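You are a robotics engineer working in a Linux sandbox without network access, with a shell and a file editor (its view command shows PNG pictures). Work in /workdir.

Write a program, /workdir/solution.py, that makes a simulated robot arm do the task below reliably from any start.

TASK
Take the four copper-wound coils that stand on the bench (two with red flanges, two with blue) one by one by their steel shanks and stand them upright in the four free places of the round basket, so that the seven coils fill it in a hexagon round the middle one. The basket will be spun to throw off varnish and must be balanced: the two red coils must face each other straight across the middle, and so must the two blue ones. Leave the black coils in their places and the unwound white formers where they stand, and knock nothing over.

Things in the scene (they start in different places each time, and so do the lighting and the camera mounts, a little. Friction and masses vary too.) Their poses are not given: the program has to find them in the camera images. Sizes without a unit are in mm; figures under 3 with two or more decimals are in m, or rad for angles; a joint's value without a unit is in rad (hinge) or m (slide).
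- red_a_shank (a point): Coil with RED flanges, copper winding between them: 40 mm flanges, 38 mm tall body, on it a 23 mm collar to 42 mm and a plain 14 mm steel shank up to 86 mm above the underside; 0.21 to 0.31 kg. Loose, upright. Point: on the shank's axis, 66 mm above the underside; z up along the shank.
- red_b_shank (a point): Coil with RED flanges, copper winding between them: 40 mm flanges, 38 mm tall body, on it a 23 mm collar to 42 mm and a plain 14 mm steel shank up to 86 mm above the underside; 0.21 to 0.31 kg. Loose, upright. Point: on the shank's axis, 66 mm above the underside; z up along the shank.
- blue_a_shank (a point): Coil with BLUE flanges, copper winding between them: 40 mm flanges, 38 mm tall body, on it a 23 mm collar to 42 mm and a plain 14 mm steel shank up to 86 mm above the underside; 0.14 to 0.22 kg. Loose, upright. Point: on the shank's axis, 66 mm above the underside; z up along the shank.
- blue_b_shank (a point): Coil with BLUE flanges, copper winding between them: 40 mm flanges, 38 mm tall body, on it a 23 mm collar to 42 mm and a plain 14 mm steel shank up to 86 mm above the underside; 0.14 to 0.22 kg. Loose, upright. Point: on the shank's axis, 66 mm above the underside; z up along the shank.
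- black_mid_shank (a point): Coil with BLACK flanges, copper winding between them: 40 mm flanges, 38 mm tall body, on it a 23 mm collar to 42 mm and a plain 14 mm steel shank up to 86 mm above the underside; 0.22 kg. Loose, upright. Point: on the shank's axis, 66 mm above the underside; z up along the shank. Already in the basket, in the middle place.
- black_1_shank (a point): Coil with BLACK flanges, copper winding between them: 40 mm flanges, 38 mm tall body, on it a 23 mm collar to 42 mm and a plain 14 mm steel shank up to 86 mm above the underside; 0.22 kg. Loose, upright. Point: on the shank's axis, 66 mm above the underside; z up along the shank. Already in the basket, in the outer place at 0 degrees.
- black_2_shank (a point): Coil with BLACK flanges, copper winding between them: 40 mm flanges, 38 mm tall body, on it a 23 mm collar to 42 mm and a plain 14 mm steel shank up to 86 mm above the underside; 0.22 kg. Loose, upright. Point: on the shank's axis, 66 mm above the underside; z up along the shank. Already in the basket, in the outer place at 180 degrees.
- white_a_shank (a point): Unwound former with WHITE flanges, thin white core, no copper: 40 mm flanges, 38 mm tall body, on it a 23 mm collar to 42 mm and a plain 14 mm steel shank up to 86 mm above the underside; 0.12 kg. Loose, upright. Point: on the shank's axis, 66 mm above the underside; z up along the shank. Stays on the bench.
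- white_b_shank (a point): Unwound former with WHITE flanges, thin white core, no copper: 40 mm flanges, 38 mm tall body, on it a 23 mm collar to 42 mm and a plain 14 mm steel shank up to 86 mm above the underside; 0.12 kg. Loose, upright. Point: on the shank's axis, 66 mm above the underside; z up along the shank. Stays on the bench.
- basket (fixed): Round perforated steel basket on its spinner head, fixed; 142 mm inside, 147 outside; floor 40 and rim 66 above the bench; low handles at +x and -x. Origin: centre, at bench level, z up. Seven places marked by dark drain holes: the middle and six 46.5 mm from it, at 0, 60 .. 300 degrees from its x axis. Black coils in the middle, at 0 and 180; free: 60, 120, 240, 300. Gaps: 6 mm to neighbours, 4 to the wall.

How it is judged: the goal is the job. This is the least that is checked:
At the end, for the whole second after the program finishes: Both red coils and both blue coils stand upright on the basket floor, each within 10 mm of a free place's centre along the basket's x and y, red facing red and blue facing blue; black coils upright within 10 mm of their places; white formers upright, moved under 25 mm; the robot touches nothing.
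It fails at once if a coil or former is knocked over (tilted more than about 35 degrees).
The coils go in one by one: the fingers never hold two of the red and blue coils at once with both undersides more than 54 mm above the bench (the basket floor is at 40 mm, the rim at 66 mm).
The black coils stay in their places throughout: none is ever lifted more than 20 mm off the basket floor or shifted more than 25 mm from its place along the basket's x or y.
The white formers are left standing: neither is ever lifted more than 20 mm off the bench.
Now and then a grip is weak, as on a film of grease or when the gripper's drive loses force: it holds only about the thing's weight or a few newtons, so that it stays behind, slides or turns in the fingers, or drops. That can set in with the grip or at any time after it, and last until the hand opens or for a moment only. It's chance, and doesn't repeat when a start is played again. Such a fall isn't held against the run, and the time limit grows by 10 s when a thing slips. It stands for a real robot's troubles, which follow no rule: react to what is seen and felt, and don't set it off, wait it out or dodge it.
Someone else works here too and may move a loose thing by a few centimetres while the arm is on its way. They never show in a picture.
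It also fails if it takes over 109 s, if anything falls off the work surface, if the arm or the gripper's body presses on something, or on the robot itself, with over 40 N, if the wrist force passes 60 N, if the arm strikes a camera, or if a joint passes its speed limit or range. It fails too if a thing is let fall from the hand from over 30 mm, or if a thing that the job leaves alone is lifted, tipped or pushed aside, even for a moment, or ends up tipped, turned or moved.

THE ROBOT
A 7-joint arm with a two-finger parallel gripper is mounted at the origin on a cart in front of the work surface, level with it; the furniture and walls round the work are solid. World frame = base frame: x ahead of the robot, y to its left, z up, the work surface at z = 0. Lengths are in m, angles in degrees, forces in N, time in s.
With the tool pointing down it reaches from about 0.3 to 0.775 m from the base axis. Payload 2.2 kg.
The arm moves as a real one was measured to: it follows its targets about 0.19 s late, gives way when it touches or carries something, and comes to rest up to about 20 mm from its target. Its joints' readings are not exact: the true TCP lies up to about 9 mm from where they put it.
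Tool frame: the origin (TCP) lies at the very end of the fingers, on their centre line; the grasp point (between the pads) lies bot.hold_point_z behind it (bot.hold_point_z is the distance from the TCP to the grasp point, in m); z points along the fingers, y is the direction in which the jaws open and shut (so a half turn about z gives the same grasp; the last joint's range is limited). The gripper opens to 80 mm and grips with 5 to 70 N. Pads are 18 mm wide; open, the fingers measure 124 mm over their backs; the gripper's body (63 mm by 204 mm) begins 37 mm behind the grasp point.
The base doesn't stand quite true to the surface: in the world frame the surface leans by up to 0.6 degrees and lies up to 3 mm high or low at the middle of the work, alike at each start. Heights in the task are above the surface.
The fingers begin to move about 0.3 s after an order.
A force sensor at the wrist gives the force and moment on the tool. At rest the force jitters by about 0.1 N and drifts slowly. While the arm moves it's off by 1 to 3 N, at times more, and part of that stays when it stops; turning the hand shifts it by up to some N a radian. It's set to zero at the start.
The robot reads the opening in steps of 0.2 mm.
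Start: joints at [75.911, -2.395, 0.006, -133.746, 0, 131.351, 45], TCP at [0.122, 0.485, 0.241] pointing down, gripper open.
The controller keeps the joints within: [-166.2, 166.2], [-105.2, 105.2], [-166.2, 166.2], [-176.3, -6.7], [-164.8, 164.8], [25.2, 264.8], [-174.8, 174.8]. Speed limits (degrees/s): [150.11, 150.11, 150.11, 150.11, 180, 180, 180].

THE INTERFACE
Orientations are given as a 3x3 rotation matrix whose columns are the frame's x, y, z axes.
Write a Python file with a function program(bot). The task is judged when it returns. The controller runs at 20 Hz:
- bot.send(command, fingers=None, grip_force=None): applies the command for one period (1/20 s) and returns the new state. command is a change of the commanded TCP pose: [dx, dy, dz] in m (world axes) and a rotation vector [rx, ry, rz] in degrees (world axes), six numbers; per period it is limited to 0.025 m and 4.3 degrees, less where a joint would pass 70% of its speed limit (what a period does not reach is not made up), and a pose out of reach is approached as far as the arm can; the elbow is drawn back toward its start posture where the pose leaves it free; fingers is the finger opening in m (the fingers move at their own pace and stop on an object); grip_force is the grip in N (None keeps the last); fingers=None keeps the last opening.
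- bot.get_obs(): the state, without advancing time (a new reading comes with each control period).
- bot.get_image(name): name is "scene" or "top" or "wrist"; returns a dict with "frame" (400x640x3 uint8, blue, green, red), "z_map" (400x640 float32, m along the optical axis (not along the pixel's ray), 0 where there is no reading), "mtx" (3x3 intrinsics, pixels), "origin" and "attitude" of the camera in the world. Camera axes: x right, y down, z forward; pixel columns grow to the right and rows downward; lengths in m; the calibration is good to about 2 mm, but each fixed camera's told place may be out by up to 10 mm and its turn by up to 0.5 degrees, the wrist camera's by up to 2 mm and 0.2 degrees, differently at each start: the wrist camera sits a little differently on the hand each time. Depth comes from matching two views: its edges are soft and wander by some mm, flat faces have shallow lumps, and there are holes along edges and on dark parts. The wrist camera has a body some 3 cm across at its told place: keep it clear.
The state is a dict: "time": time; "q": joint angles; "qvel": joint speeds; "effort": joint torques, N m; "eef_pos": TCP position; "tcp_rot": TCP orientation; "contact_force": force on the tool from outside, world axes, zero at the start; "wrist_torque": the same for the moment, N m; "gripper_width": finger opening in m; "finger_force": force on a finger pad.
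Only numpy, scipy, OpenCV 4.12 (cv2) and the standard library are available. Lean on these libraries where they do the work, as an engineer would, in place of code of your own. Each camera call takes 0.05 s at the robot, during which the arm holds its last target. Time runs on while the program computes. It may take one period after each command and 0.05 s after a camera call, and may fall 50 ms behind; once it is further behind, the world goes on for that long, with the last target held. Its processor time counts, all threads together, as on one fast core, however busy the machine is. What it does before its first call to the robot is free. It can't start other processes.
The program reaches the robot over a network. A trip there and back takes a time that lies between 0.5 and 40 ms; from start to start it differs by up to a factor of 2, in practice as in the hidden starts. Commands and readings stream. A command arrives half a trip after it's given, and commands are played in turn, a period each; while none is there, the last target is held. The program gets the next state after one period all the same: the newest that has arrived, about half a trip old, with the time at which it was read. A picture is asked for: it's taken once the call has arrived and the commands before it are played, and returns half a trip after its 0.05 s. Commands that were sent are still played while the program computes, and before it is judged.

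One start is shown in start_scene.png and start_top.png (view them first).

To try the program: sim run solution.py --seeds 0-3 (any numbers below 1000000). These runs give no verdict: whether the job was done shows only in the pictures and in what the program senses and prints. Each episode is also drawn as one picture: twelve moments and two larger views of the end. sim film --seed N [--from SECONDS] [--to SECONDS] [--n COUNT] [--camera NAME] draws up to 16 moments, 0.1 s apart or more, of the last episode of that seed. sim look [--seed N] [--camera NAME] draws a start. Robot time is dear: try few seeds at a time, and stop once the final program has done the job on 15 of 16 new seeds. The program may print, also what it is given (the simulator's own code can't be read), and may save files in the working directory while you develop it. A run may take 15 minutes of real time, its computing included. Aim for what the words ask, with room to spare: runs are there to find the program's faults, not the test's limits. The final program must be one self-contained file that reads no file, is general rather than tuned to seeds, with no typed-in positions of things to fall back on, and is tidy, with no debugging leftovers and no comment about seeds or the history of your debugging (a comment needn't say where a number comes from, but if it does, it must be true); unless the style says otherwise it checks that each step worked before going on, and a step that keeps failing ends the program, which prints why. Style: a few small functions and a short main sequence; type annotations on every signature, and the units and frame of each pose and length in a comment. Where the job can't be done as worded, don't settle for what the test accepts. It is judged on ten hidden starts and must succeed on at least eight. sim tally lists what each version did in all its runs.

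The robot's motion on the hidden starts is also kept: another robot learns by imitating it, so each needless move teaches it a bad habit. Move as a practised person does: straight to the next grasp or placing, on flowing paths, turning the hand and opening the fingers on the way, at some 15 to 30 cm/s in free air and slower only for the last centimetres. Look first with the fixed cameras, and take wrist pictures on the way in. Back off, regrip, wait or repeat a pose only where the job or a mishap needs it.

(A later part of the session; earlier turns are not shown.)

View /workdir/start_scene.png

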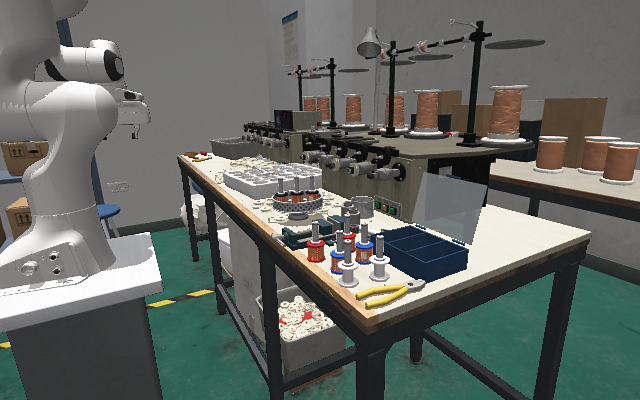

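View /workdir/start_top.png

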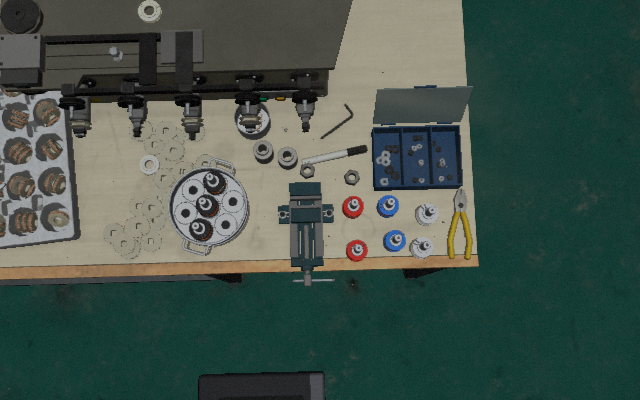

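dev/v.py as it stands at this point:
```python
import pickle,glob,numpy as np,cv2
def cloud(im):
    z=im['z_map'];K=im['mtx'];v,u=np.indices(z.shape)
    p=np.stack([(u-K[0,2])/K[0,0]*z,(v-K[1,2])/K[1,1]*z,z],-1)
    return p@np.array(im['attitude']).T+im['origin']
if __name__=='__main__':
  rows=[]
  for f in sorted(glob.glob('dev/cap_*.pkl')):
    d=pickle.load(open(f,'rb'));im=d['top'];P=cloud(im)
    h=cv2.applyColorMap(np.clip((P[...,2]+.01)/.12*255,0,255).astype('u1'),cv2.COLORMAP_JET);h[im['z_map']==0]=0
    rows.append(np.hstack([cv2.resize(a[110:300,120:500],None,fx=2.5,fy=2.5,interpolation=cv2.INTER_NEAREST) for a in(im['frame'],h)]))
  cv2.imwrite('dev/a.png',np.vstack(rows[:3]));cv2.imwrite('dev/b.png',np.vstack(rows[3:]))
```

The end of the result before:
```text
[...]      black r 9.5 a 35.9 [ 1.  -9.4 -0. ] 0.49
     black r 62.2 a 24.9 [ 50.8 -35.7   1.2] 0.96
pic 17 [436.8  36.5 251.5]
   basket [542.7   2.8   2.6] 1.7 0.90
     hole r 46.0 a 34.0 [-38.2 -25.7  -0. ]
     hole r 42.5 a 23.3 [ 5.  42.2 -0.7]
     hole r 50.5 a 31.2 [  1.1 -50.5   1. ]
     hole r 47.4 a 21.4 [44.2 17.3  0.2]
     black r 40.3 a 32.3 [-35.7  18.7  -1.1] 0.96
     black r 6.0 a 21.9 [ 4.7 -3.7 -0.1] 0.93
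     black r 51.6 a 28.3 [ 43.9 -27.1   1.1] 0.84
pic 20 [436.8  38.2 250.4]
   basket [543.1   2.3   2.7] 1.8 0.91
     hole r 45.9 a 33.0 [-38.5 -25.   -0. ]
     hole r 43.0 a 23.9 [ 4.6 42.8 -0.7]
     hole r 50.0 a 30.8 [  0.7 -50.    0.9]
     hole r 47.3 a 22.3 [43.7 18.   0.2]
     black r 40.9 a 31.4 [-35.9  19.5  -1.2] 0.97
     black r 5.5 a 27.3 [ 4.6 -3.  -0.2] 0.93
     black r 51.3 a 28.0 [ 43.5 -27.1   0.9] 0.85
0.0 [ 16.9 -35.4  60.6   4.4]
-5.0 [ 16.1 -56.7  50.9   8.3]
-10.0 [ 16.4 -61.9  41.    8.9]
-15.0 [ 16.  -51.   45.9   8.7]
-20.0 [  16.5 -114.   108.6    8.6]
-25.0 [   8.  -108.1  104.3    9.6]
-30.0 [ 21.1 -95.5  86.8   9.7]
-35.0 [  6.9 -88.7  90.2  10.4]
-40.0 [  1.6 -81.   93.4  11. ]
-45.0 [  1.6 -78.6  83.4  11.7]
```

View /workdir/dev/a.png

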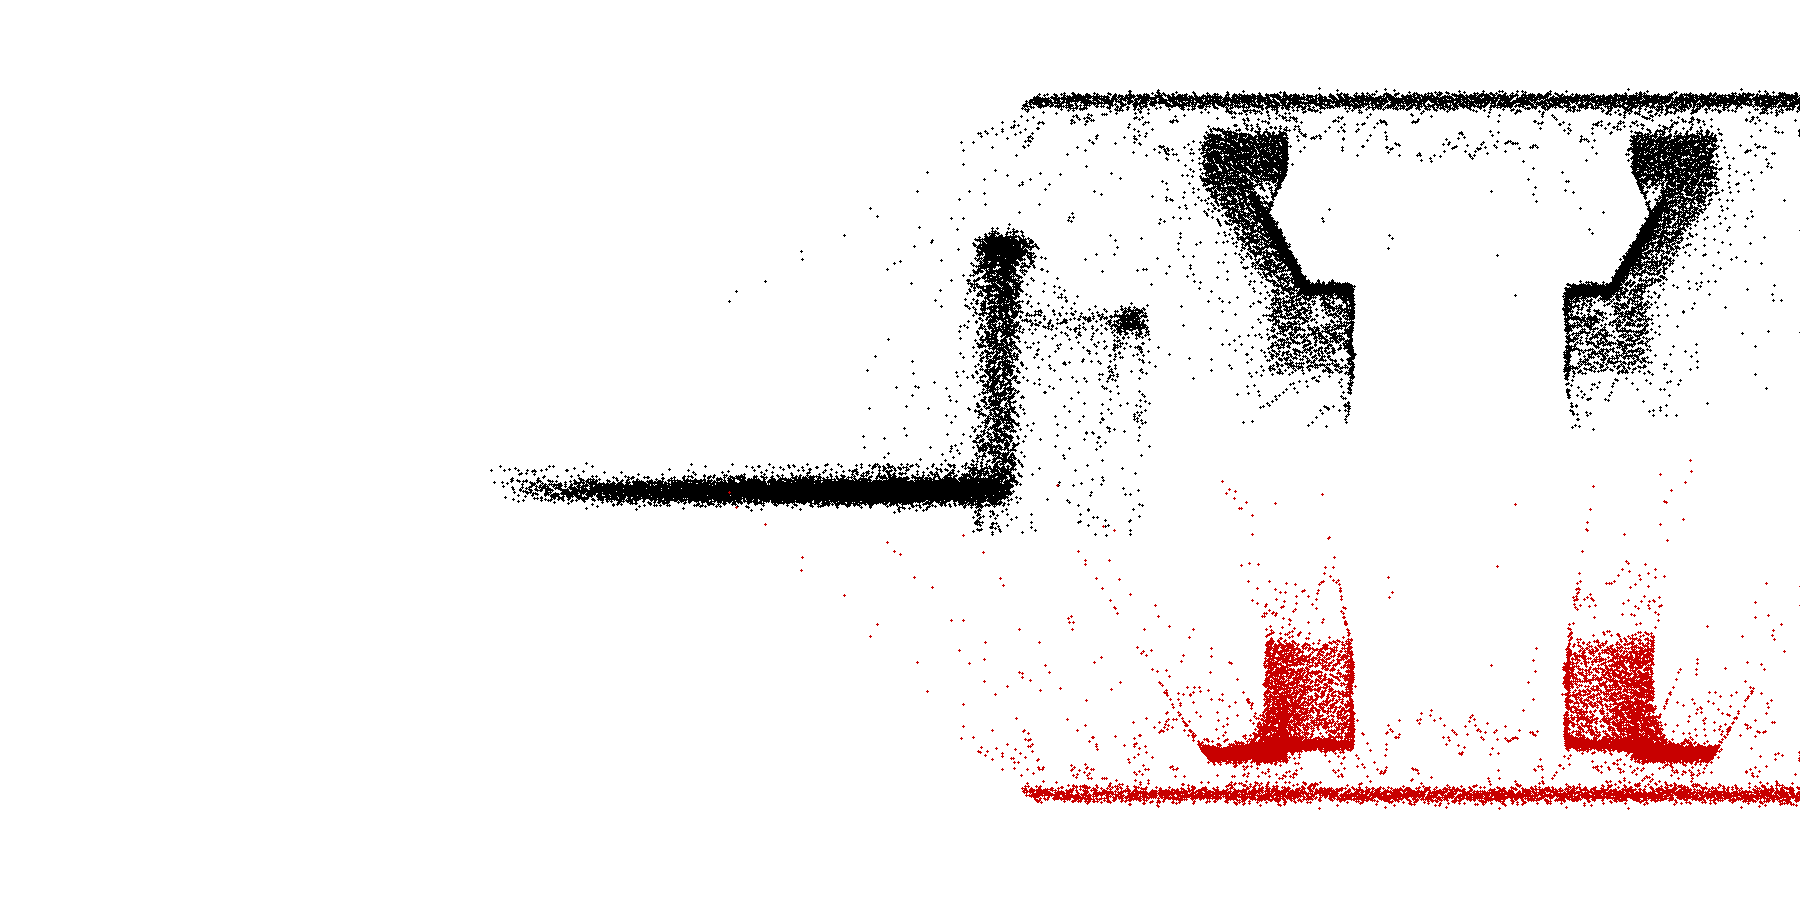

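```bash
cd /workdir; cat > solution.py <<'E'
"""Stand the two red and two blue coils in the free places of the basket, like colours facing.

Lengths are in m, times in s, forces in N and headings in degrees. Points are in the world frame
unless marked "tool frame". A "height" is measured from the bench. A coil's "foot" is the centre
of its underside.
"""
from __future__ import annotations

from collections import deque
from dataclasses import dataclass, field
from itertools import permutations
from typing import Any, Callable

import cv2
import numpy as np
from scipy.optimize import least_squares, linear_sum_assignment
from scipy.spatial.transform import Rotation

Vec = np.ndarray

# A coil as stacked cylinders: radius, bottom and top above the foot (m).
COIL = np.array([[20, 0, 3], [18.5, 0, 38], [20, 35, 38], [11.5, 38, 42], [7, 42, 86]]) / 1000
BODY_TOP, SHANK_TOP, SHANK_RADIUS = 0.038, 0.086, 0.007  # m above the foot; m
FLOOR, RIM, PITCH = 0.040, 0.066, 0.0465  # basket: heights (m), distance between places (m)
FREE_PLACES = (60, 120, 240, 300)  # degrees from the basket's x axis
GRIP_LEVEL = 0.054  # m, TCP above the foot
CLEARANCE = 0.020  # m, kept above whatever is passed over
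PICK_OPENING, RELEASE_OPENING = 0.034, 0.022  # m
GRIP_FORCE = 45.0  # N
FAST, SLOW = 0.27, 0.09  # m/s
LAG = 0.19  # s, from a target to the arm's motion
TRIES = 4


class Mishap(Exception):
    """A step did not work; the message says why."""


def limited(vector: Vec, length: float) -> Vec:
    """The vector, shortened to `length` (same unit) if it is longer."""
    return vector * min(1.0, length / max(np.linalg.norm(vector), 1e-12))


def apart(a: Vec, b: Vec) -> float:
    """Horizontal distance (m) between two world points (m)."""
    return float(np.linalg.norm(a[:2] - b[:2]))


# ---------------------------------------------------------------- moving

class Arm:
    """Glides toward a goal that may change at any time, trimming out sag and joint friction."""

    def __init__(self, bot: Any) -> None:
        self.bot, self.state = bot, bot.get_obs()
        heading = np.degrees(np.arctan2(self.rot[1, 0], self.rot[0, 0]))
        self.goal = np.append(self.pos, heading)  # TCP x, y, z (m, world), heading of tool x
        self.ref, self.velocity = self.goal.copy(), np.zeros(4)  # the glide; its rate per s
        self.up = np.array([0.0, 0.0, 1.0])  # world direction to hold the hand along
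        self.lean = np.zeros(3)  # rotation vector (rad, world) that follows `up` smoothly
        self.z_speed = FAST  # m/s
        self.trim = np.zeros(6)  # world: offset (m) and rotation vector (rad) added to the glide
        self.sent = self.pos, Rotation.from_matrix(self.rot)  # commanded TCP pose (m, world)
        self.time = self.state["time"]
        self.past = deque([(self.time, *self.ref)], maxlen=12)

    @property
    def pos(self) -> Vec:
        """Measured TCP position (m, world)."""
        return self.state["eef_pos"]

    @property
    def rot(self) -> Vec:
        """Measured TCP orientation (world)."""
        return self.state["tcp_rot"]

    def attitude(self, heading: float) -> Rotation:
        """World orientation of the tool pointing at the bench, its x along `heading` (degrees)."""
        return Rotation.from_rotvec(self.lean) * Rotation.from_euler("xz", [180, heading], degrees=True)

    def glide(self, dt: float) -> None:
        """Advance the reference by dt (s), within limits of speed and acceleration."""
        for axes, speed, accel in ((slice(0, 2), FAST, 0.7), (slice(2, 3), self.z_speed, 0.8),
                                   (slice(3, 4), 55.0, 150.0)):
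            gap = self.goal[axes] - self.ref[axes]
            wanted = limited(7.0 * gap, min(speed, np.sqrt(1.4 * accel * np.linalg.norm(gap))))
            self.velocity[axes] += limited(wanted - self.velocity[axes], accel * dt)
        self.ref += self.velocity * dt
        self.lean += limited(np.cross([0, 0, 1], self.up) - self.lean, 0.1) * 3.0 * dt

    def step(self, opening: float | None = None) -> None:
        """One control period; `opening` (m) is a new order for the fingers."""
        self.state = self.bot.get_obs()
        dt = float(np.clip(self.state["time"] - self.time, 0.03, 0.12))
        self.time = self.state["time"]
        for _ in range(3):
            self.glide(dt / 3)
        self.past.append((self.time, *self.ref))
        times, *tracks = np.array(self.past).T
        due = np.array([np.interp(self.time - LAG + 0.03, times, track) for track in tracks])
        twist = (self.attitude(due[3]) * Rotation.from_matrix(self.rot).inv()).as_rotvec()
        error = np.append(limited(due[:3] - self.pos, 0.008), limited(twist, 0.03))
        self.trim = np.clip(self.trim + 3.0 * dt * error, *np.outer([-1, 1], [0.025] * 3 + [0.06] * 3))
        offset = self.trim + 0.4 * error
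        move = limited(self.ref[:3] + offset[:3] - self.sent[0], 0.024)
        target = Rotation.from_rotvec(offset[3:]) * self.attitude(self.ref[3])
        turn = limited((target * self.sent[1].inv()).as_rotvec(), np.radians(4.2))
        self.sent = self.sent[0] + move, Rotation.from_rotvec(turn) * self.sent[1]
        self.state = self.bot.send([*move, *np.degrees(turn)], fingers=opening, grip_force=GRIP_FORCE)

    def until(self, done: Callable[[], bool], timeout: float) -> bool:
        """Keep moving until done() or for `timeout` (s); tells whether it was done."""
        end = self.state["time"] + timeout
        while not done():
            if self.state["time"] > end:
                return False
            self.step()
        return True


# ---------------------------------------------------------------- seeing

class View:
    """One picture as coloured world points (m), with the plane of the bench fitted to them."""

    def __init__(self, bot: Any, camera: str) -> None:
        self.shot = bot.get_image(camera)
        stride = 2 if camera == "wrist" else 1
        depth = self.shot["z_map"][::stride, ::stride]
        rows, cols = np.nonzero((depth > 0) & (depth < self.shot["origin"][2] * 1.5 + 0.1))
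        pixels = np.c_[cols * stride, rows * stride, np.ones(len(rows))] * depth[rows, cols, None]
        points = pixels @ (self.shot["attitude"] @ np.linalg.inv(self.shot["mtx"])).T + self.shot["origin"]
        keep = (points[:, 2] > -0.025) & (np.hypot(points[:, 0], points[:, 1]) < 0.775)
        self.points = points[keep]
        self.bgr = self.shot["frame"][rows[keep] * stride, cols[keep] * stride].astype(float)
        low = self.points[self.points[:, 2] < 0.025][::12]
        basis, on_bench = np.c_[low[:, :2], np.ones(len(low))], np.ones(len(low), bool)
        for band in (0.010, 0.006, 0.004, 0.003, 0.002, 0.002):
            self.plane = np.linalg.lstsq(basis[on_bench], low[on_bench, 2], rcond=None)[0]
            on_bench = abs(basis @ self.plane - low[:, 2]) < band
        self.up = np.append(-self.plane[:2], 1.0) / np.hypot(1.0, np.linalg.norm(self.plane[:2]))
        self.heights = self.points[:, 2] - self.points[:, :2] @ self.plane[:2] - self.plane[2]

    def at(self, xy: Vec, height: float) -> Vec:
        """World point (m) at world xy (m) and `height` (m) above the bench."""
        return np.array([xy[0], xy[1], self.plane @ [xy[0], xy[1], 1.0] + height])

    def around(self, centre: Vec, radius: float) -> Vec:
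        """Mask of the points within `radius` (m) of the vertical through `centre` (m, world)."""
        return (self.points[:, 0] - centre[0]) ** 2 + (self.points[:, 1] - centre[1]) ** 2 < radius ** 2


@dataclass(eq=False)
class Coil:
    colour: str  # "red", "blue" or "other"
    foot: Vec  # m, world


def find_coils(view: View, level: float) -> list[Coil]:
    """Upright coils and formers whose feet are at height `level` (m), found by their shanks."""
    cell, reach = 0.003, 0.78  # m
    band = (view.heights > level + 0.058) & (view.heights < level + 0.16)
    points, heights = view.points[band], view.heights[band] - level
    cells = tuple(((points[:, :2] + reach) / cell).astype(int).T)
    grid = np.zeros((int(2 * reach / cell) + 1,) * 2, np.uint8)
    grid[tuple(index[heights < 0.095] for index in cells)] = 1
    _, labels, stats, _ = cv2.connectedComponentsWithStats(grid)
    labels, coils = labels[cells], []
    for label in np.flatnonzero((stats[:, 4] >= 8) & (stats[:, 2:4].max(axis=1) * cell < 0.031)):
        tip = points[(labels == label) & (heights > 0.068) & (heights < 0.095)]
        if len(tip) < 6:
            continue
        foot = view.at(np.median(tip[:, :2], axis=0), level + 0.08) - 0.08 * view.up
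        flange = view.around(foot, 0.021) & (abs(view.heights - level - BODY_TOP) < 0.012)
        blue, green, red = view.bgr[flange].T
        votes = {"red": np.sum(red > 2.8 * green + 5), "blue": np.sum(blue > 1.8 * red + 15),
                 "other": 0.15 * flange.sum() + 3}
        coils.append(Coil(max(votes, key=votes.get), foot))
    return coils


def surface_gap(points: Vec, foot: Vec, axis: Vec) -> Vec:
    """Signed distance (m) of points from a coil at `foot` along `axis`; one frame for all, m."""
    along = (points - foot) @ axis
    radial = np.linalg.norm(points - foot - along[:, None] * axis, axis=1)
    side = radial - COIL[:, :1]
    ends = np.maximum(COIL[:, 1:2] - along, along - COIL[:, 2:])
    outside = np.hypot(np.maximum(side, 0), np.maximum(ends, 0))
    return (outside + np.minimum(np.maximum(side, ends), 0)).min(axis=0)


def fit_coil(points: Vec, foot: Vec, axis: Vec, swing: Vec) -> tuple[Vec, Vec] | None:
    """Foot and axis of the coil that the points show, or None; one frame for all, m.

    Starts from `foot` and `axis`; the axis may lean toward `swing` (zero: not at all).
    """
    if len(points) < 60:
        return None
    points = points[::len(points) // 300 + 1]

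    def pose(x: Vec) -> tuple[Vec, Vec]:
        leaned = axis + swing * x[3] / 30
        leaned /= np.linalg.norm(leaned)
        return foot + x[:3] / 1000 + BODY_TOP * (axis - leaned), leaned

    fit = least_squares(lambda x: np.append(1000 * surface_gap(points, *pose(x)), 0.1 * x[3]),
                        np.zeros(4), loss="cauchy", xtol=0.01, ftol=0.003, max_nfev=15)
    return pose(fit.x) if np.mean(abs(fit.fun) < 2.0) > 0.65 else None


def standing_foot(view: View, guess: Vec) -> Vec | None:
    """Exact foot (m, world) of a coil standing near `guess` (m, world), or None if there is none."""
    points = view.points[view.around(guess, 0.025)]
    above = points[:, 2] - guess[2]
    fit = fit_coil(points[(above > 0.030) & (above < 0.092)], guess, view.up, np.zeros(3))
    return fit and fit[0]


def held_pose(view: View, mount: tuple[Vec, Vec]) -> tuple[Vec, Vec] | None:
    """Foot (m) and axis, in the tool frame, of the coil in the fingers, or None if none is seen."""
    rot = view.shot["attitude"] @ mount[1].T
    tcp = view.shot["origin"] - rot @ mount[0]
    near = view.around(tcp, 0.045)
    points, (blue, green, red) = (view.points[near] - tcp) @ rot, view.bgr[near].T
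    below = (abs(points[:, 1]) < 0.022) & (abs(points[:, 0]) < 0.032) & (points[:, 2] > 0.002)
    flange = points[below & ((red > 2.8 * green + 5) | (blue > 1.8 * red + 15)) & (points[:, 2] < 0.06)]
    if len(flange) < 60:
        return None
    top = np.percentile(flange[:, 2], 30)
    body = points[below & (points[:, 2] < top + BODY_TOP - 0.004)]
    return fit_coil(body, np.array([0, 0, top + BODY_TOP]), np.array([0, 0, -1.0]), np.array([1.0, 0, 0]))


def find_holes(view: View, centre: Vec) -> Vec:
    """Centres (n x 3; m, world) of the drain holes wholly seen on the floor round `centre` (m, world)."""
    pixel, half = 0.0005, 150  # m per pixel and half width in pixels of the floor seen from above
    floor = view.around(centre, 0.062) & (abs(view.heights - FLOOR) < 0.005)
    height = np.median(view.heights[floor]) if floor.sum() > 50 else FLOOR
    corner = view.at(centre[:2] - half * pixel, height)
    to_world = np.c_[pixel * np.array([[1, 0], [0, 1], view.plane[:2]]), corner - view.shot["origin"]]
    plan = cv2.warpPerspective(view.shot["frame"], view.shot["mtx"] @ view.shot["attitude"].T @ to_world,
                               (2 * half, 2 * half), flags=cv2.INTER_LINEAR | cv2.WARP_INVERSE_MAP)
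    blobs = cv2.SimpleBlobDetector_Params()
    blobs.minThreshold, blobs.maxThreshold, blobs.thresholdStep = 20, 120, 8
    blobs.minArea, blobs.maxArea = (np.pi * (radius / pixel) ** 2 for radius in (0.0062, 0.0095))
    blobs.minInertiaRatio, blobs.minConvexity = 0.72, 0.9
    spots = cv2.SimpleBlobDetector_create(blobs).detect(cv2.GaussianBlur(plan, (3, 3), 0))
    return np.array([view.shot["origin"] + to_world @ [*spot.pt, 1.0] for spot in spots]).reshape(-1, 3)


@dataclass
class Basket:
    centre: Vec  # middle of the floor (m, world)
    heading: float  # of its x axis (degrees, world)
    taken: list[int] = field(default_factory=lambda: [0, 180])  # outer places with a coil (degrees)

    def place(self, angle: float) -> Vec:
        """Centre (m, world) of the outer place at `angle` (degrees from the basket's x axis)."""
        turn = np.radians(self.heading + angle)
        return self.centre + PITCH * np.array([np.cos(turn), np.sin(turn), 0.0])

    def feet(self) -> list[Vec]:
        """Feet (m, world) of the coils in the basket."""
        return [self.centre] + [self.place(angle) for angle in self.taken]

    def align(self, view: View) -> bool:
        """Match the free places to the drain holes in view; tells whether any was seen."""
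        places = [self.place(angle) for angle in FREE_PLACES if angle not in self.taken]
        pairs = [(place, hole) for hole in find_holes(view, self.centre) for place in places
                 if apart(place, hole) < 0.02]
        if not pairs:
            return False
        places, holes = np.array(pairs).transpose(1, 0, 2)
        turn = 0.0
        if len(pairs) >= 3:
            old, new = ((p - p.mean(axis=0)) @ [1, 1j, 0] for p in (places, holes))
            turn = np.angle(np.vdot(old, new), deg=True)
        spokes = Rotation.from_euler("z", turn, degrees=True).apply(places - self.centre)
        self.centre, self.heading = (holes - spokes).mean(axis=0), self.heading + turn
        return True


def find_basket(view: View) -> Basket:
    """The basket, known by its row of three black coils and its drain holes."""
    feet = [coil.foot for coil in find_coils(view, FLOOR)]
    for a, middle, b in permutations(feet, 3):
        if abs(apart(a, b) - 2 * PITCH) < 0.018 and apart((a + b) / 2, middle) < 0.012:
            basket = Basket((a + middle + b) / 3, np.degrees(np.arctan2(b[1] - a[1], b[0] - a[0])))
            if basket.align(view):
                return basket
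    raise Mishap("the basket with its three black coils is not to be seen")


# ---------------------------------------------------------------- the job

class Job:
    """What is known of the bench, and the steps that move one coil."""

    def __init__(self, bot: Any) -> None:
        self.bot, self.view = bot, View(bot, "top")
        self.basket, self.coils = find_basket(self.view), find_coils(self.view, 0.0)
        self.coils = [coil for coil in self.coils if apart(coil.foot, self.basket.centre) > 0.09]
        shot, self.arm = bot.get_image("wrist"), Arm(bot)
        # The wrist camera's position (m) and orientation in the tool frame.
        self.mount = self.arm.rot.T @ (shot["origin"] - self.arm.pos), self.arm.rot.T @ shot["attitude"]

    def look(self) -> View:
        """Take a wrist picture, and square the hand to the bench in it."""
        self.view = View(self.bot, "wrist")
        self.arm.up = self.view.up
        return self.view

    def track_coils(self) -> list[Coil]:
        """Update the coils on the bench from the last picture; returns those that it shows."""
        found, seen = find_coils(self.view, 0.0), []
        cost = np.array([[min(apart(old.foot, new.foot), 0.08) if old.colour == new.colour else 0.08
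                          for new in found] for old in self.coils]).reshape(len(self.coils), -1)
        for old, new in zip(*linear_sum_assignment(cost)):
            if cost[old, new] < 0.08:
                self.coils[old].foot = found[new].foot
                seen.append(self.coils[old])
        return seen

    def feet(self) -> Vec:
        """Feet (n x 3; m, world) of all that stands upright, in and out of the basket."""
        return np.array([coil.foot for coil in self.coils] + self.basket.feet())

    def skyline(self, end: Vec, radius: float, least: float) -> float:
        """World z (m) of the tallest shank within `radius` (m) of the way to `end` (m, world).

        It is no lower than the height `least` (m).
        """
        feet, way = self.feet(), (end - self.arm.pos)[:2]
        offsets = (feet - self.arm.pos)[:, :2]
        share = np.clip(offsets @ way / max(way @ way, 1e-9), 0, 1)
        passed = np.linalg.norm(offsets - share[:, None] * way, axis=1) < radius
        return max([self.view.at(end, least)[2], *(feet[passed, 2] + SHANK_TOP)])

    def free_heading(self, foot: Vec, opening: float, middle: float, span: float) -> float:
        """Heading within `span` of `middle` (degrees) that keeps the fingers off the other shanks.

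        `foot` (m, world) is where the hand goes down, `opening` (m) how far it is open there.
        """
        others = np.array([(f - foot) @ [1, 1j, 0] for f in self.feet() if apart(f, foot) > 0.02])
        turns = np.linspace(-span, span, 13)
        local = others * np.exp(-1j * np.radians(middle + turns))[:, None]
        room = np.hypot(np.maximum(abs(local.real) - 0.011, 0),
                        np.maximum(abs(local.imag) - opening / 2 - 0.023, 0)).min(axis=1) - SHANK_RADIUS
        return middle + turns[np.argmax(np.minimum(room, 0.014) - 2e-5 * abs(turns))]

    def swing_in(self) -> None:
        """Start toward the coils on a curve, clear of the robot's own base."""
        arm, centre = self.arm, self.basket.centre
        arm.goal[:] = *(0.9 * centre[:2]), centre[2] + SHANK_TOP + 3 * CLEARANCE, 170.0
        arm.step(PICK_OPENING)
        arm.until(lambda: apart(arm.ref, arm.goal) < 0.2, 4.0)

    def reach(self, coil: Coil) -> None:
        """Bring the open fingers over the coil, following it in the wrist pictures."""
        arm, exact = self.arm, False
        arm.z_speed, end = FAST, arm.time + 8.0
        arm.step(PICK_OPENING)
        while arm.time < end:
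            bearing = np.degrees(np.arctan2(coil.foot[1], coil.foot[0]))
            over = coil.foot + GRIP_LEVEL * self.view.up
            if not exact:
                heading = self.free_heading(coil.foot, PICK_OPENING, bearing + 180, 24)
            arm.goal[:] = *over[:2], self.skyline(over, 0.055, SHANK_TOP) + CLEARANCE, heading
            if exact and apart(arm.pos, over) < 0.005 and abs(arm.ref[3] - heading) < 5:
                return
            arm.until(lambda: exact and apart(arm.pos, over) < 0.005, 0.17)
            if apart(arm.pos, over) < 0.14:
                self.look()
                foot = standing_foot(self.view, coil.foot) if coil in self.track_coils() else None
                exact = foot is not None and apart(arm.pos, foot) < 0.03
                coil.foot = coil.foot if foot is None else foot
        raise Mishap(f"the {coil.colour} coil is not to be found where it stood")

    def grasp(self, coil: Coil) -> None:
        """Go down round the shank and close on it."""
        arm = self.arm
        arm.goal[:3], arm.z_speed = coil.foot + GRIP_LEVEL * self.view.up, 1.5 * SLOW
        arm.until(lambda: arm.pos[2] < coil.foot[2] + SHANK_TOP + 0.012, 1.0)
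        foot = standing_foot(self.look(), coil.foot)
        if foot is not None:
            coil.foot = foot
            arm.goal[:3] = coil.foot + GRIP_LEVEL * self.view.up
        if not arm.until(lambda: apart(arm.pos, arm.goal) < 0.002 and arm.pos[2] < arm.goal[2] + 0.006, 2.5):
            raise Mishap("the fingers do not get down round the shank")
        arm.step(0.0)
        arm.until(lambda: arm.state["finger_force"] > 0.5 * GRIP_FORCE, 1.0)
        if not self.holding():
            raise Mishap("the fingers did not close on the shank")

    def holding(self) -> bool:
        """Whether the fingers are a shank's width apart."""
        return abs(self.arm.state["gripper_width"] - 2 * SHANK_RADIUS) < 0.003

    def carry(self, angle: int) -> Vec:
        """Carry the held coil to just over the place at `angle` (degrees); returns its foot (m, tool frame)."""
        arm, held, aligned, started = self.arm, np.array([0, 0, GRIP_LEVEL]), False, False
        arm.z_speed, end = FAST, arm.time + 8.0
        heading = self.free_heading(self.basket.place(angle), RELEASE_OPENING, 180, 15)
        while arm.time < end:
            place, foot = self.basket.place(angle), arm.pos + arm.rot @ held
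            over = place - arm.attitude(heading).apply(held)
            arm.goal[2] = self.skyline(place, 0.038, FLOOR + BODY_TOP) + CLEARANCE + held[2]
            if started:
                arm.goal[[0, 1, 3]] = *over[:2], heading
            else:
                clear = self.skyline(foot + limited(place - foot, 0.09), 0.04, RIM) - 0.02
                started = arm.until(lambda: arm.pos[2] - held[2] > clear, 0.3)
                if started:
                    arm.goal[[0, 1, 3]] = *over[:2], heading
            if aligned and apart(foot, place) < 0.003:
                return held
            if started:
                arm.until(lambda: not self.holding(), 0.22)
            pose = held_pose(self.look(), self.mount)
            print("held", round(arm.time, 2), pose and (np.round(pose[0] * 1000, 1), np.round(np.degrees(pose[1][0]), 1)))
            if not self.holding():
                raise Mishap("the coil slipped out of the fingers")
            held = held if pose is None else pose[0]
            if apart(arm.pos, place) < 0.12:
                ok = self.basket.align(self.view)
                print("  align", ok, np.round(self.basket.place(angle) * 1000, 1), round(self.basket.heading, 1), round(apart(arm.pos, place) * 1000))
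                aligned = apart(arm.pos, place) < 0.02
        raise Mishap("the coil does not come to rest over its place")

    def lower(self, place: Vec, held: Vec) -> None:
        """Lower the coil with foot `held` (m, tool frame) until it stands on `place` (m, world)."""
        arm, rest = self.arm, self.arm.state["contact_force"][2]
        arm.goal[:3], arm.z_speed = place - arm.attitude(arm.goal[3]).apply(held) - [0, 0, 0.002], SLOW
        arm.until(lambda: arm.state["contact_force"][2] > rest + 4.0 or arm.pos[2] < arm.goal[2] + 0.0025, 2.5)
        print("  down", round(arm.time, 2), np.round((arm.pos + arm.rot @ held - place) * 1000, 1))
        arm.goal[2] = arm.pos[2]

    def let_go(self) -> None:
        """Open the fingers and draw them up past the top of the shank."""
        arm = self.arm
        arm.step(RELEASE_OPENING)
        arm.until(lambda: arm.state["gripper_width"] > 2 * SHANK_RADIUS + 0.002, 1.0)
        tip = arm.pos[2] - GRIP_LEVEL + SHANK_TOP
        arm.goal[2], arm.z_speed = tip + 1.5 * CLEARANCE, FAST
        arm.until(lambda: arm.pos[2] > tip + 0.003, 2.0)

    def load(self, colour: str, angle: int) -> None:
        """Move a coil of the colour to the place at `angle` (degrees)."""
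        coil = min((c for c in self.coils if c.colour == colour), key=lambda c: apart(c.foot, self.basket.centre))
        self.reach(coil)
        self.grasp(coil)
        self.coils.remove(coil)
        held = self.carry(angle)
        self.lower(self.basket.place(angle), held)
        self.let_go()
        self.basket.taken.append(angle)
        foot = standing_foot(self.look(), self.basket.place(angle))
        print("placed", colour, angle, None if foot is None else np.round((foot - self.basket.place(angle)) * 1000, 1))


def program(bot: Any) -> None:
    try:
        job = Job(bot)
        job.swing_in()
        for colour, angle in (("red", 60), ("blue", 120), ("red", 240), ("blue", 300)):
            job.load(colour, angle)
        job.arm.until(lambda: False, 0.5)
    except Mishap as why:
        print(f"Stopped: {why}.")
E
cat > dev/wrap.py <<'E'

_program = program
class _Rec:
    def __init__(s, bot): s.b=bot; s.L=[]; s.I=[]; s.hold_point_z=bot.hold_point_z
    def get_obs(s): return s.b.get_obs()
    def get_image(s,n):
        im=s.b.get_image(n); s.I.append((n,len(s.L),im,s.b.get_obs())); return im
    def send(s,c,fingers=None,grip_force=None):
        import sys
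        a=sys._getframe(1).f_locals['self']; f=sys._getframe(2); names=[]
        while f and len(names)<4: names.append(f.f_code.co_name); f=f.f_back
        o=s.b.send(c,fingers=fingers,grip_force=grip_force)
        s.L.append(dict(o,ref=a.ref.copy(),goal=a.goal.copy(),trim=a.trim.copy(),cmd=np.array(c),fingers=fingers,ph=[n for n in names if n!='until'][0])); return o
def program(bot):
    import pickle,time,traceback
    r=_Rec(bot)
    try: _program(r)
    except Exception: print(traceback.format_exc())
    n=f'dev/log_{int(time.time()*100)%10**7}.pkl'; print(n); pickle.dump((r.L,r.I),open(n,'wb'))
E
cat > dev/t0.py <<'E'
import sys,time;sys.path[:0]=['dev','.']
from v import *
import solution as S
np.set_printoptions(linewidth=250,precision=1,suppress=True)
class B:
    def __init__(s,im):s.im=im
    def get_image(s,n):return s.im
for f in sorted(glob.glob('dev/cap_*.pkl')):
  d=pickle.load(open(f,'rb'))
  for k in('top','top2'):
    t=time.time();v=S.View(B(d[k]),'top');b=S.find_basket(v);c=S.find_coils(v,0)
    print('%.3f'%(time.time()-t),b.centre*1000,'%.1f'%b.heading,len(S.find_holes(v,b.centre)),[(x.colour,*(x.foot[:2]*1000).astype(int).tolist()) for x in c])
L,I=pickle.load(open('dev/ex.pkl','rb'))
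b=S.find_basket(S.View(B(I[0][2]),'top'))
for n,k,im,o in I:
    if n!='wrist':continue
    t=time.time();v=S.View(B(im),n);t1=time.time();c=S.find_coils(v,0);t2=time.time();ok=b.align(v);t3=time.time();f=c and S.standing_foot(v,c[0].foot);t4=time.time()
    print(np.diff([t,t1,t2,t3,t4])*1000,ok,len(S.find_holes(v,b.centre)),b.centre*1000,'%.1f'%b.heading,[(x.colour,*(x.foot[:2]*1000).astype(int).tolist()) for x in c])
E
OMP_NUM_THREADS=1 OPENBLAS_NUM_THREADS=1 python3 dev/t0.py
```

```text
0.051 [528.    8.9  47.3] -28.8 4 [('red', 466, -364), ('blue', 469, -305), ('other', 483, -230), ('red', 535, -371), ('blue', 530, -243), ('other', 542, -296), ('other', 689, 284), ('other', 764, -71), ('other', 765, -109)]
0.027 [528.1   8.9  47. ] -28.8 4 [('red', 468, -362), ('blue', 470, -303), ('other', 484, -232), ('blue', 529, -245), ('red', 539, -370), ('other', 542, -296), ('other', 699, -50), ('blue', 765, -73), ('other', 765, -108)]
0.029 [511.6  -5.9  42.3] 5.5 4 [('blue', 457, -304), ('other', 459, -242), ('red', 472, -384), ('blue', 520, -240), ('red', 526, -380), ('other', 532, -304), ('other', 679, 157), ('other', 762, 105)]
0.028 [511.6  -5.9  42.1] 5.5 4 [('blue', 455, -305), ('other', 461, -242), ('red', 471, -385), ('blue', 520, -240), ('red', 529, -380), ('other', 532, -304), ('other', 758, 97)]
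0.030 [526.6  57.6  35.8] 30.8 5 [('other', 450, -227), ('other', 462, -302), ('blue', 469, -361), ('red', 513, -363), ('red', 517, -213), ('blue', 526, -288), ('other', 752, -56), ('other', 749, 5)]
0.026 [526.7  57.6  35.5] 30.8 4 [('other', 451, -228), ('other', 463, -299), ('blue', 470, -361), ('red', 514, -363), ('red', 516, -213), ('blue', 525, -288), ('other', 697, 177), ('other', 712, -51), ('other', 749, -166), ('other', 751, 167)]
0.026 [545.8   4.4  42.3] -33.7 4 [('other', 460, -316), ('red', 470, -378), ('blue', 476, -238), ('blue', 534, -368), ('red', 530, -301), ('other', 537, -232), ('other', 692, -54), ('other', 698, 163), ('other', 707, 294)]
0.025 [546.    4.5  41.2] -33.7 4 [('other', 460, -316), ('red', 469, -376), ('blue', 476, -237), ('red', 524, -301), ('blue', 534, -369), ('other', 538, -233), ('other', 766, 40)]
0.025 [548.8  21.7  27.4] -29.4 4 [('blue', 455, -371), ('red', 459, -293), ('other', 468, -228), ('red', 520, -374), ('other', 520, -241), ('blue', 529, -301), ('other', 696, 306), ('other', 752, -11)]
0.023 [548.8  21.6  27.7] -29.4 4 [('blue', 454, -372), ('red', 460, -294), ('other', 466, -226), ('red', 519, -372), ('other', 521, -242), ('blue', 529, -300), ('other', 673, 77), ('other', 699, 304), ('other', 752, 119)]
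0.025 [548.2  35.7  34.9] -15.1 4 [('red', 461, -236), ('red', 467, -368), ('blue', 464, -314), ('other', 528, -309), ('blue', 535, -381), ('other', 537, -248), ('other', 720, 185), ('other', 757, 40), ('other', 760, 104)]
0.026 [548.2  35.8  34.5] -15.1 4 [('red', 461, -237), ('red', 466, -366), ('blue', 465, -312), ('other', 532, -310), ('blue', 534, -381), ('other', 536, -247), ('other', 740, -68), ('other', 762, 105)]
[5.1 1.6 3.7 9. ] True 4 [545.4  -1.1  43. ] -32.5 [('other', 542, -234), ('blue', 710, -289)]
[4.6 1.2 3.9 4.7] True 4 [545.4  -1.3  42.9] -32.5 [('other', 542, -235)]
[4.5 1.9 3.5 5.2] True 2 [544.1  -1.8  42.7] -32.5 [('blue', 479, -239), ('red', 532, -303), ('other', 540, -236)]
[4.1 2.3 3.4 3.8] True 2 [541.1  -2.1  41. ] -32.5 [('other', 460, -320), ('red', 473, -382), ('blue', 475, -241), ('red', 527, -305), ('blue', 535, -371), ('other', 536, -238)]
[3.7 2.3 2.7 4.2] False 0 [541.1  -2.1  41. ] -32.5 [('other', 457, -321), ('red', 469, -384), ('blue', 471, -243), ('red', 521, -306), ('blue', 531, -372), ('other', 532, -240), ('other', 605, 13)]
[3.7 2.2 2.  4.1] False 0 [541.1  -2.1  41. ] -32.5 [('other', 455, -322), ('red', 468, -385), ('blue', 469, -245), ('red', 520, -308), ('blue', 528, -380), ('other', 530, -241)]
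[3.6 2.  2.1 4.6] False 0 [541.1  -2.1  41. ] -32.5 [('other', 455, -322), ('red', 468, -385), ('blue', 469, -245), ('blue', 526, -376), ('red', 520, -308), ('other', 530, -242)]
[3.6 2.1 2.1 4.4] False 0 [541.1  -2.1  41. ] -32.5 [('other', 455, -322), ('red', 468, -385), ('blue', 469, -245), ('red', 521, -308), ('blue', 526, -376), ('other', 530, -241)]
[3.6 2.2 2.1 3.9] False 0 [541.1  -2.1  41. ] -32.5 [('other', 455, -322), ('red', 468, -385), ('blue', 469, -245), ('blue', 526, -375), ('red', 520, -308), ('other', 531, -242)]
[3.8 1.8 1.2 4.6] False 0 [541.1  -2.1  41. ] -32.5 [('other', 455, -321), ('red', 468, -383), ('blue', 469, -244), ('red', 520, -307)]
[3.6 2.1 2.  3.9] False 0 [541.1  -2.1  41. ] -32.5 [('other', 455, -323), ('red', 468, -385), ('blue', 470, -245), ('red', 521, -308), ('blue', 530, -373), ('other', 530, -242)]
[3.9 2.4 2.9 5.2] False 0 [541.1  -2.1  41. ] -32.5 [('other', 457, -321), ('red', 469, -383), ('blue', 471, -244), ('red', 523, -307), ('blue', 531, -371), ('other', 532, -240)]
[4.5 2.3 3.7 3.4] True 2 [541.4  -1.8  40.9] -32.5 [('other', 462, -318), ('blue', 476, -240), ('red', 527, -304), ('blue', 536, -369), ('other', 537, -237)]
[4.7 1.2 3.3 3.7] True 2 [544.5  -1.1  42.4] -32.5 [('other', 540, -234)]
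[4.3 1.2 3.3 4.5] True 4 [545.3  -0.6  42.7] -32.4 [('other', 567, -24)]
[4.4 0.9 3.5 0. ] True 4 [545.3  -0.5  42.7] -32.4 []
[4.5 0.9 3.6 0. ] True 4 [545.3  -0.5  42.7] -32.5 []
[4.6 0.8 3.4 0. ] True 4 [545.3  -0.5  42.7] -32.5 []
```

```bash
cd /workdir; python3 - <<'E'
s=open('solution.py').read()
s=s.replace('''[coil for coil in self.coils if apart(coil.foot, self.basket.centre) > 0.09]''','''[coil for coil in self.coils  # the soft edges of taller things are no shanks
                      if self.view.heights[self.view.around(coil.foot, 0.04)].max() < SHANK_TOP + 0.02]''')
open('solution.py','w').write(s)
E
cat > dev/run.sh <<'E'
cd /workdir; cat solution.py dev/wrap.py > devsol.py; sim run devsol.py --seeds $1
E
cat > dev/l.py <<'E'
import pickle,sys,numpy as np
np.set_printoptions(linewidth=250,precision=1,suppress=True,floatmode='fixed')
L,I=pickle.load(open(sys.argv[1],'rb'));a,b,st=map(float,sys.argv[2:5]);pk={k for _,k,_,_ in I}
for i,o in enumerate(L):
    if a<=o['time']<=b and i%st==0:
        print('%.2f'%o['time'],'*' if i in pk else ' ',o['ph'][:6].ljust(6),o['eef_pos']*1000,'g-p',(o['goal'][:3]-o['eef_pos'])*1000,'tr',o['trim'][:3]*1000,'F',o['contact_force'],'w%.1f f%.0f'%(o['gripper_width']*1000,o['finger_force']),'q7 %.0f'%o['q'][6])
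E
python3 dev/t0.py | head -0; bash dev/run.sh 0
```

```text
seed 0: stopped at 39.70 s: the program stopped with an error, or used up its computing time (39.7 s)
  peaks (forces smoothed over 0.04 s; joint_speed as a share of its limit): {'wrist_N': 18.94, 'joint_speed': 0.52}
  printed:
    Traceback (most recent call last):
      File "/workdir/devsol.py", line 489, in program
        n=f'dev/log_{int(time.time()*100)%10**7}.pkl'; print(n); pickle.dump((r.L,r.I),open(n,'wb'))
                                                                 ~~~~~~~~~~~^^^^^^^^^^^^^^^^^^^^^^^^
    OSError: [Errno 27] File too large
    held 7.05 (array([ 1.7,  1.2, 50.7]), np.float64(0.5))
    held 7.62 (array([ 1.5,  1.1, 50.6]), np.float64(0.7))
    held 7.88 (array([ 1.6,  1.3, 50.6]), np.float64(0.6))
    held 8.13 (array([ 1.6,  1.4, 50.6]), np.float64(0.7))
    held 8.39 (array([ 1.6,  1.4, 50.6]), np.float64(0.7))
    held 8.65 (array([ 1.7,  1.4, 50.7]), np.float64(0.6))
      align True [584.9  18.   41.8] -32.6 75
    held 8.91 (array([ 1.8,  1.3, 50.7]), np.float64(0.3))
      align True [586.6  18.1  42.7] -32.6 11
    held 9.17 (array([ 1.6,  1.3, 50.7]), np.float64(0.6))
      align True [586.8  18.4  42.9] -32.4 15
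    held 9.43 (array([ 1.6,  1.2, 50.6]), np.float64(0.7))
      align True [586.5  18.3  42.8] -32.3 9
    held 9.7 (array([ 1.6,  1.2, 50.7]), np.float64(0.7))
      align True [586.4  18.9  42.6] -32.3 6
    held 9.97 (array([ 1.6,  1.3, 50.6]), np.float64(0.7))
      align True [586.2  19.6  42.5] -32.2 4
    held 10.23 (array([ 1.7,  1.2, 50.6]), np.float64(0.6))
      align True [586.1  19.4  42.5] -32.2 6
    held 10.49 (array([ 1.6,  1.1, 50.6]), np.float64(0.6))
      align True [586.3  19.3  42.5] -32.3 6
    held 10.75 (array([ 1.7,  1.1, 50.8]), np.float64(0.6))
      align True [586.1  19.5  42.5] -32.2 1
      down 11.26 [-5.7 -0.4 36.6]
    placed red 60 [-3.3  1.4  2.1]
    held 16.02 (array([ 6.3,  1.1, 48.8]), np.float64(0.7))
    held 16.48 (array([ 6.3,  1. , 48.9]), np.float64(0.3))
    held 16.73 (array([ 6.5,  1.2, 48.8]), np.float64(0.1))
    held 16.99 (array([ 6.4,  1. , 48.8]), np.float64(0.5))
    held 17.25 (array([ 6.5,  1. , 48.9]), np.float64(0.2))
      align True [545.5  44.6  41.8] -32.2 106
    held 17.52 (array([ 6.4,  1.2, 48.8]), np.float64(0.6))
      align True [547.   44.6  42.7] -32.5 38
    held 17.78 (array([ 6.5,  1. , 48.9]), np.float64(0.1))
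      align True [548.2  44.4  43.3] -32.5 11
    held 18.05 (array([ 6.5,  1.1, 48.9]), np.float64(0.2))
      align True [548.1  44.4  43.1] -32.5 13
    held 18.32 (array([ 6.5,  1.1, 48.9]), np.float64(0.1))
      align True [547.9  45.   42.9] -32.5 10
    held 18.57 (array([ 6.5,  1.1, 48.9]), np.float64(0.3))
      align True [547.9  45.6  43.3] -32.5 10
    held 18.83 (array([ 6.4,  1.1, 48.8]), np.float64(0.2))
      align True [547.8  45.5  43.2] -32.5 10
    held 19.09 (array([ 6.4,  1.1, 48.8]), np.float64(0.5))
      align True [547.7  45.4  42.8] -32.4 11
    held 19.35 (array([ 6.4,  1.1, 48.8]), np.float64(0.4))
      align True [547.7  45.6  43.3] -32.4 6
      down 20.16 [-7.2 -0.3 -1.3]
    placed blue 120 [-1.1 -0.5 -1.4]
    held 25.98 (array([-0.2,  1.1, 53.5]), np.float64(0.6))
    held 26.54 (array([-0.1,  1.1, 53.6]), np.float64(0.5))
    held 26.8 (array([-0.1,  1.2, 53.5]), np.float64(0.5))
    held 27.06 (array([-0. ,  1. , 53.6]), np.float64(0.6))
    held 27.32 (array([-0.1,  1.1, 53.6]), np.float64(0.6))
    held 27.57 (array([-0.1,  1.3, 53.5]), np.float64(0.5))
      align True [499.9 -22.   41.1] -32.4 101
    held 27.83 (array([-0.1,  1.2, 53.5]), np.float64(0.4))
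      align True [501.8 -21.6  41.5] -32.4 33
    held 28.1 (array([ 0. ,  0.9, 53.6]), np.float64(0.4))
      align True [502.7 -21.5  42.6] -32.4 12
    held 28.37 (array([ 0. ,  1.1, 53.7]), np.float64(0.2))
      align True [502.9 -22.   42.7] -32.4 11
    held 28.63 (array([-0.2,  1.2, 53.5]), np.float64(0.7))
      align True [503.  -22.2  42.2] -32.4 4
    held 28.9 (array([ 0.2,  1.1, 53.6]), np.float64(0.1))
      align True [502.7 -22.8  42.3] -32.4 4
    held 29.16 (array([ 0. ,  1.1, 53.5]), np.float64(0.5))
      align True [502.8 -22.1  42.2] -32.4 7
    held 29.42 (array([-0.1,  1. , 53.6]), np.float64(0.4))
      align False [502.8 -22.1  42.2] -32.4 6
    held 29.68 (array([-0.2,  1.1, 53.4]), np.float64(0.8))
      align False [502.8 -22.1  42.2] -32.4 3
      down 30.48 [-1.7 -0.6 -1.2]
    placed red 240 [-1.1 -1.4 -0.6]
    Stopped: the blue coil is not to be found where it stood.
    dev/log_2477887.pkl
seed 0 drawn, picture: /workdir/pics/film_8_0.png
1 run
```

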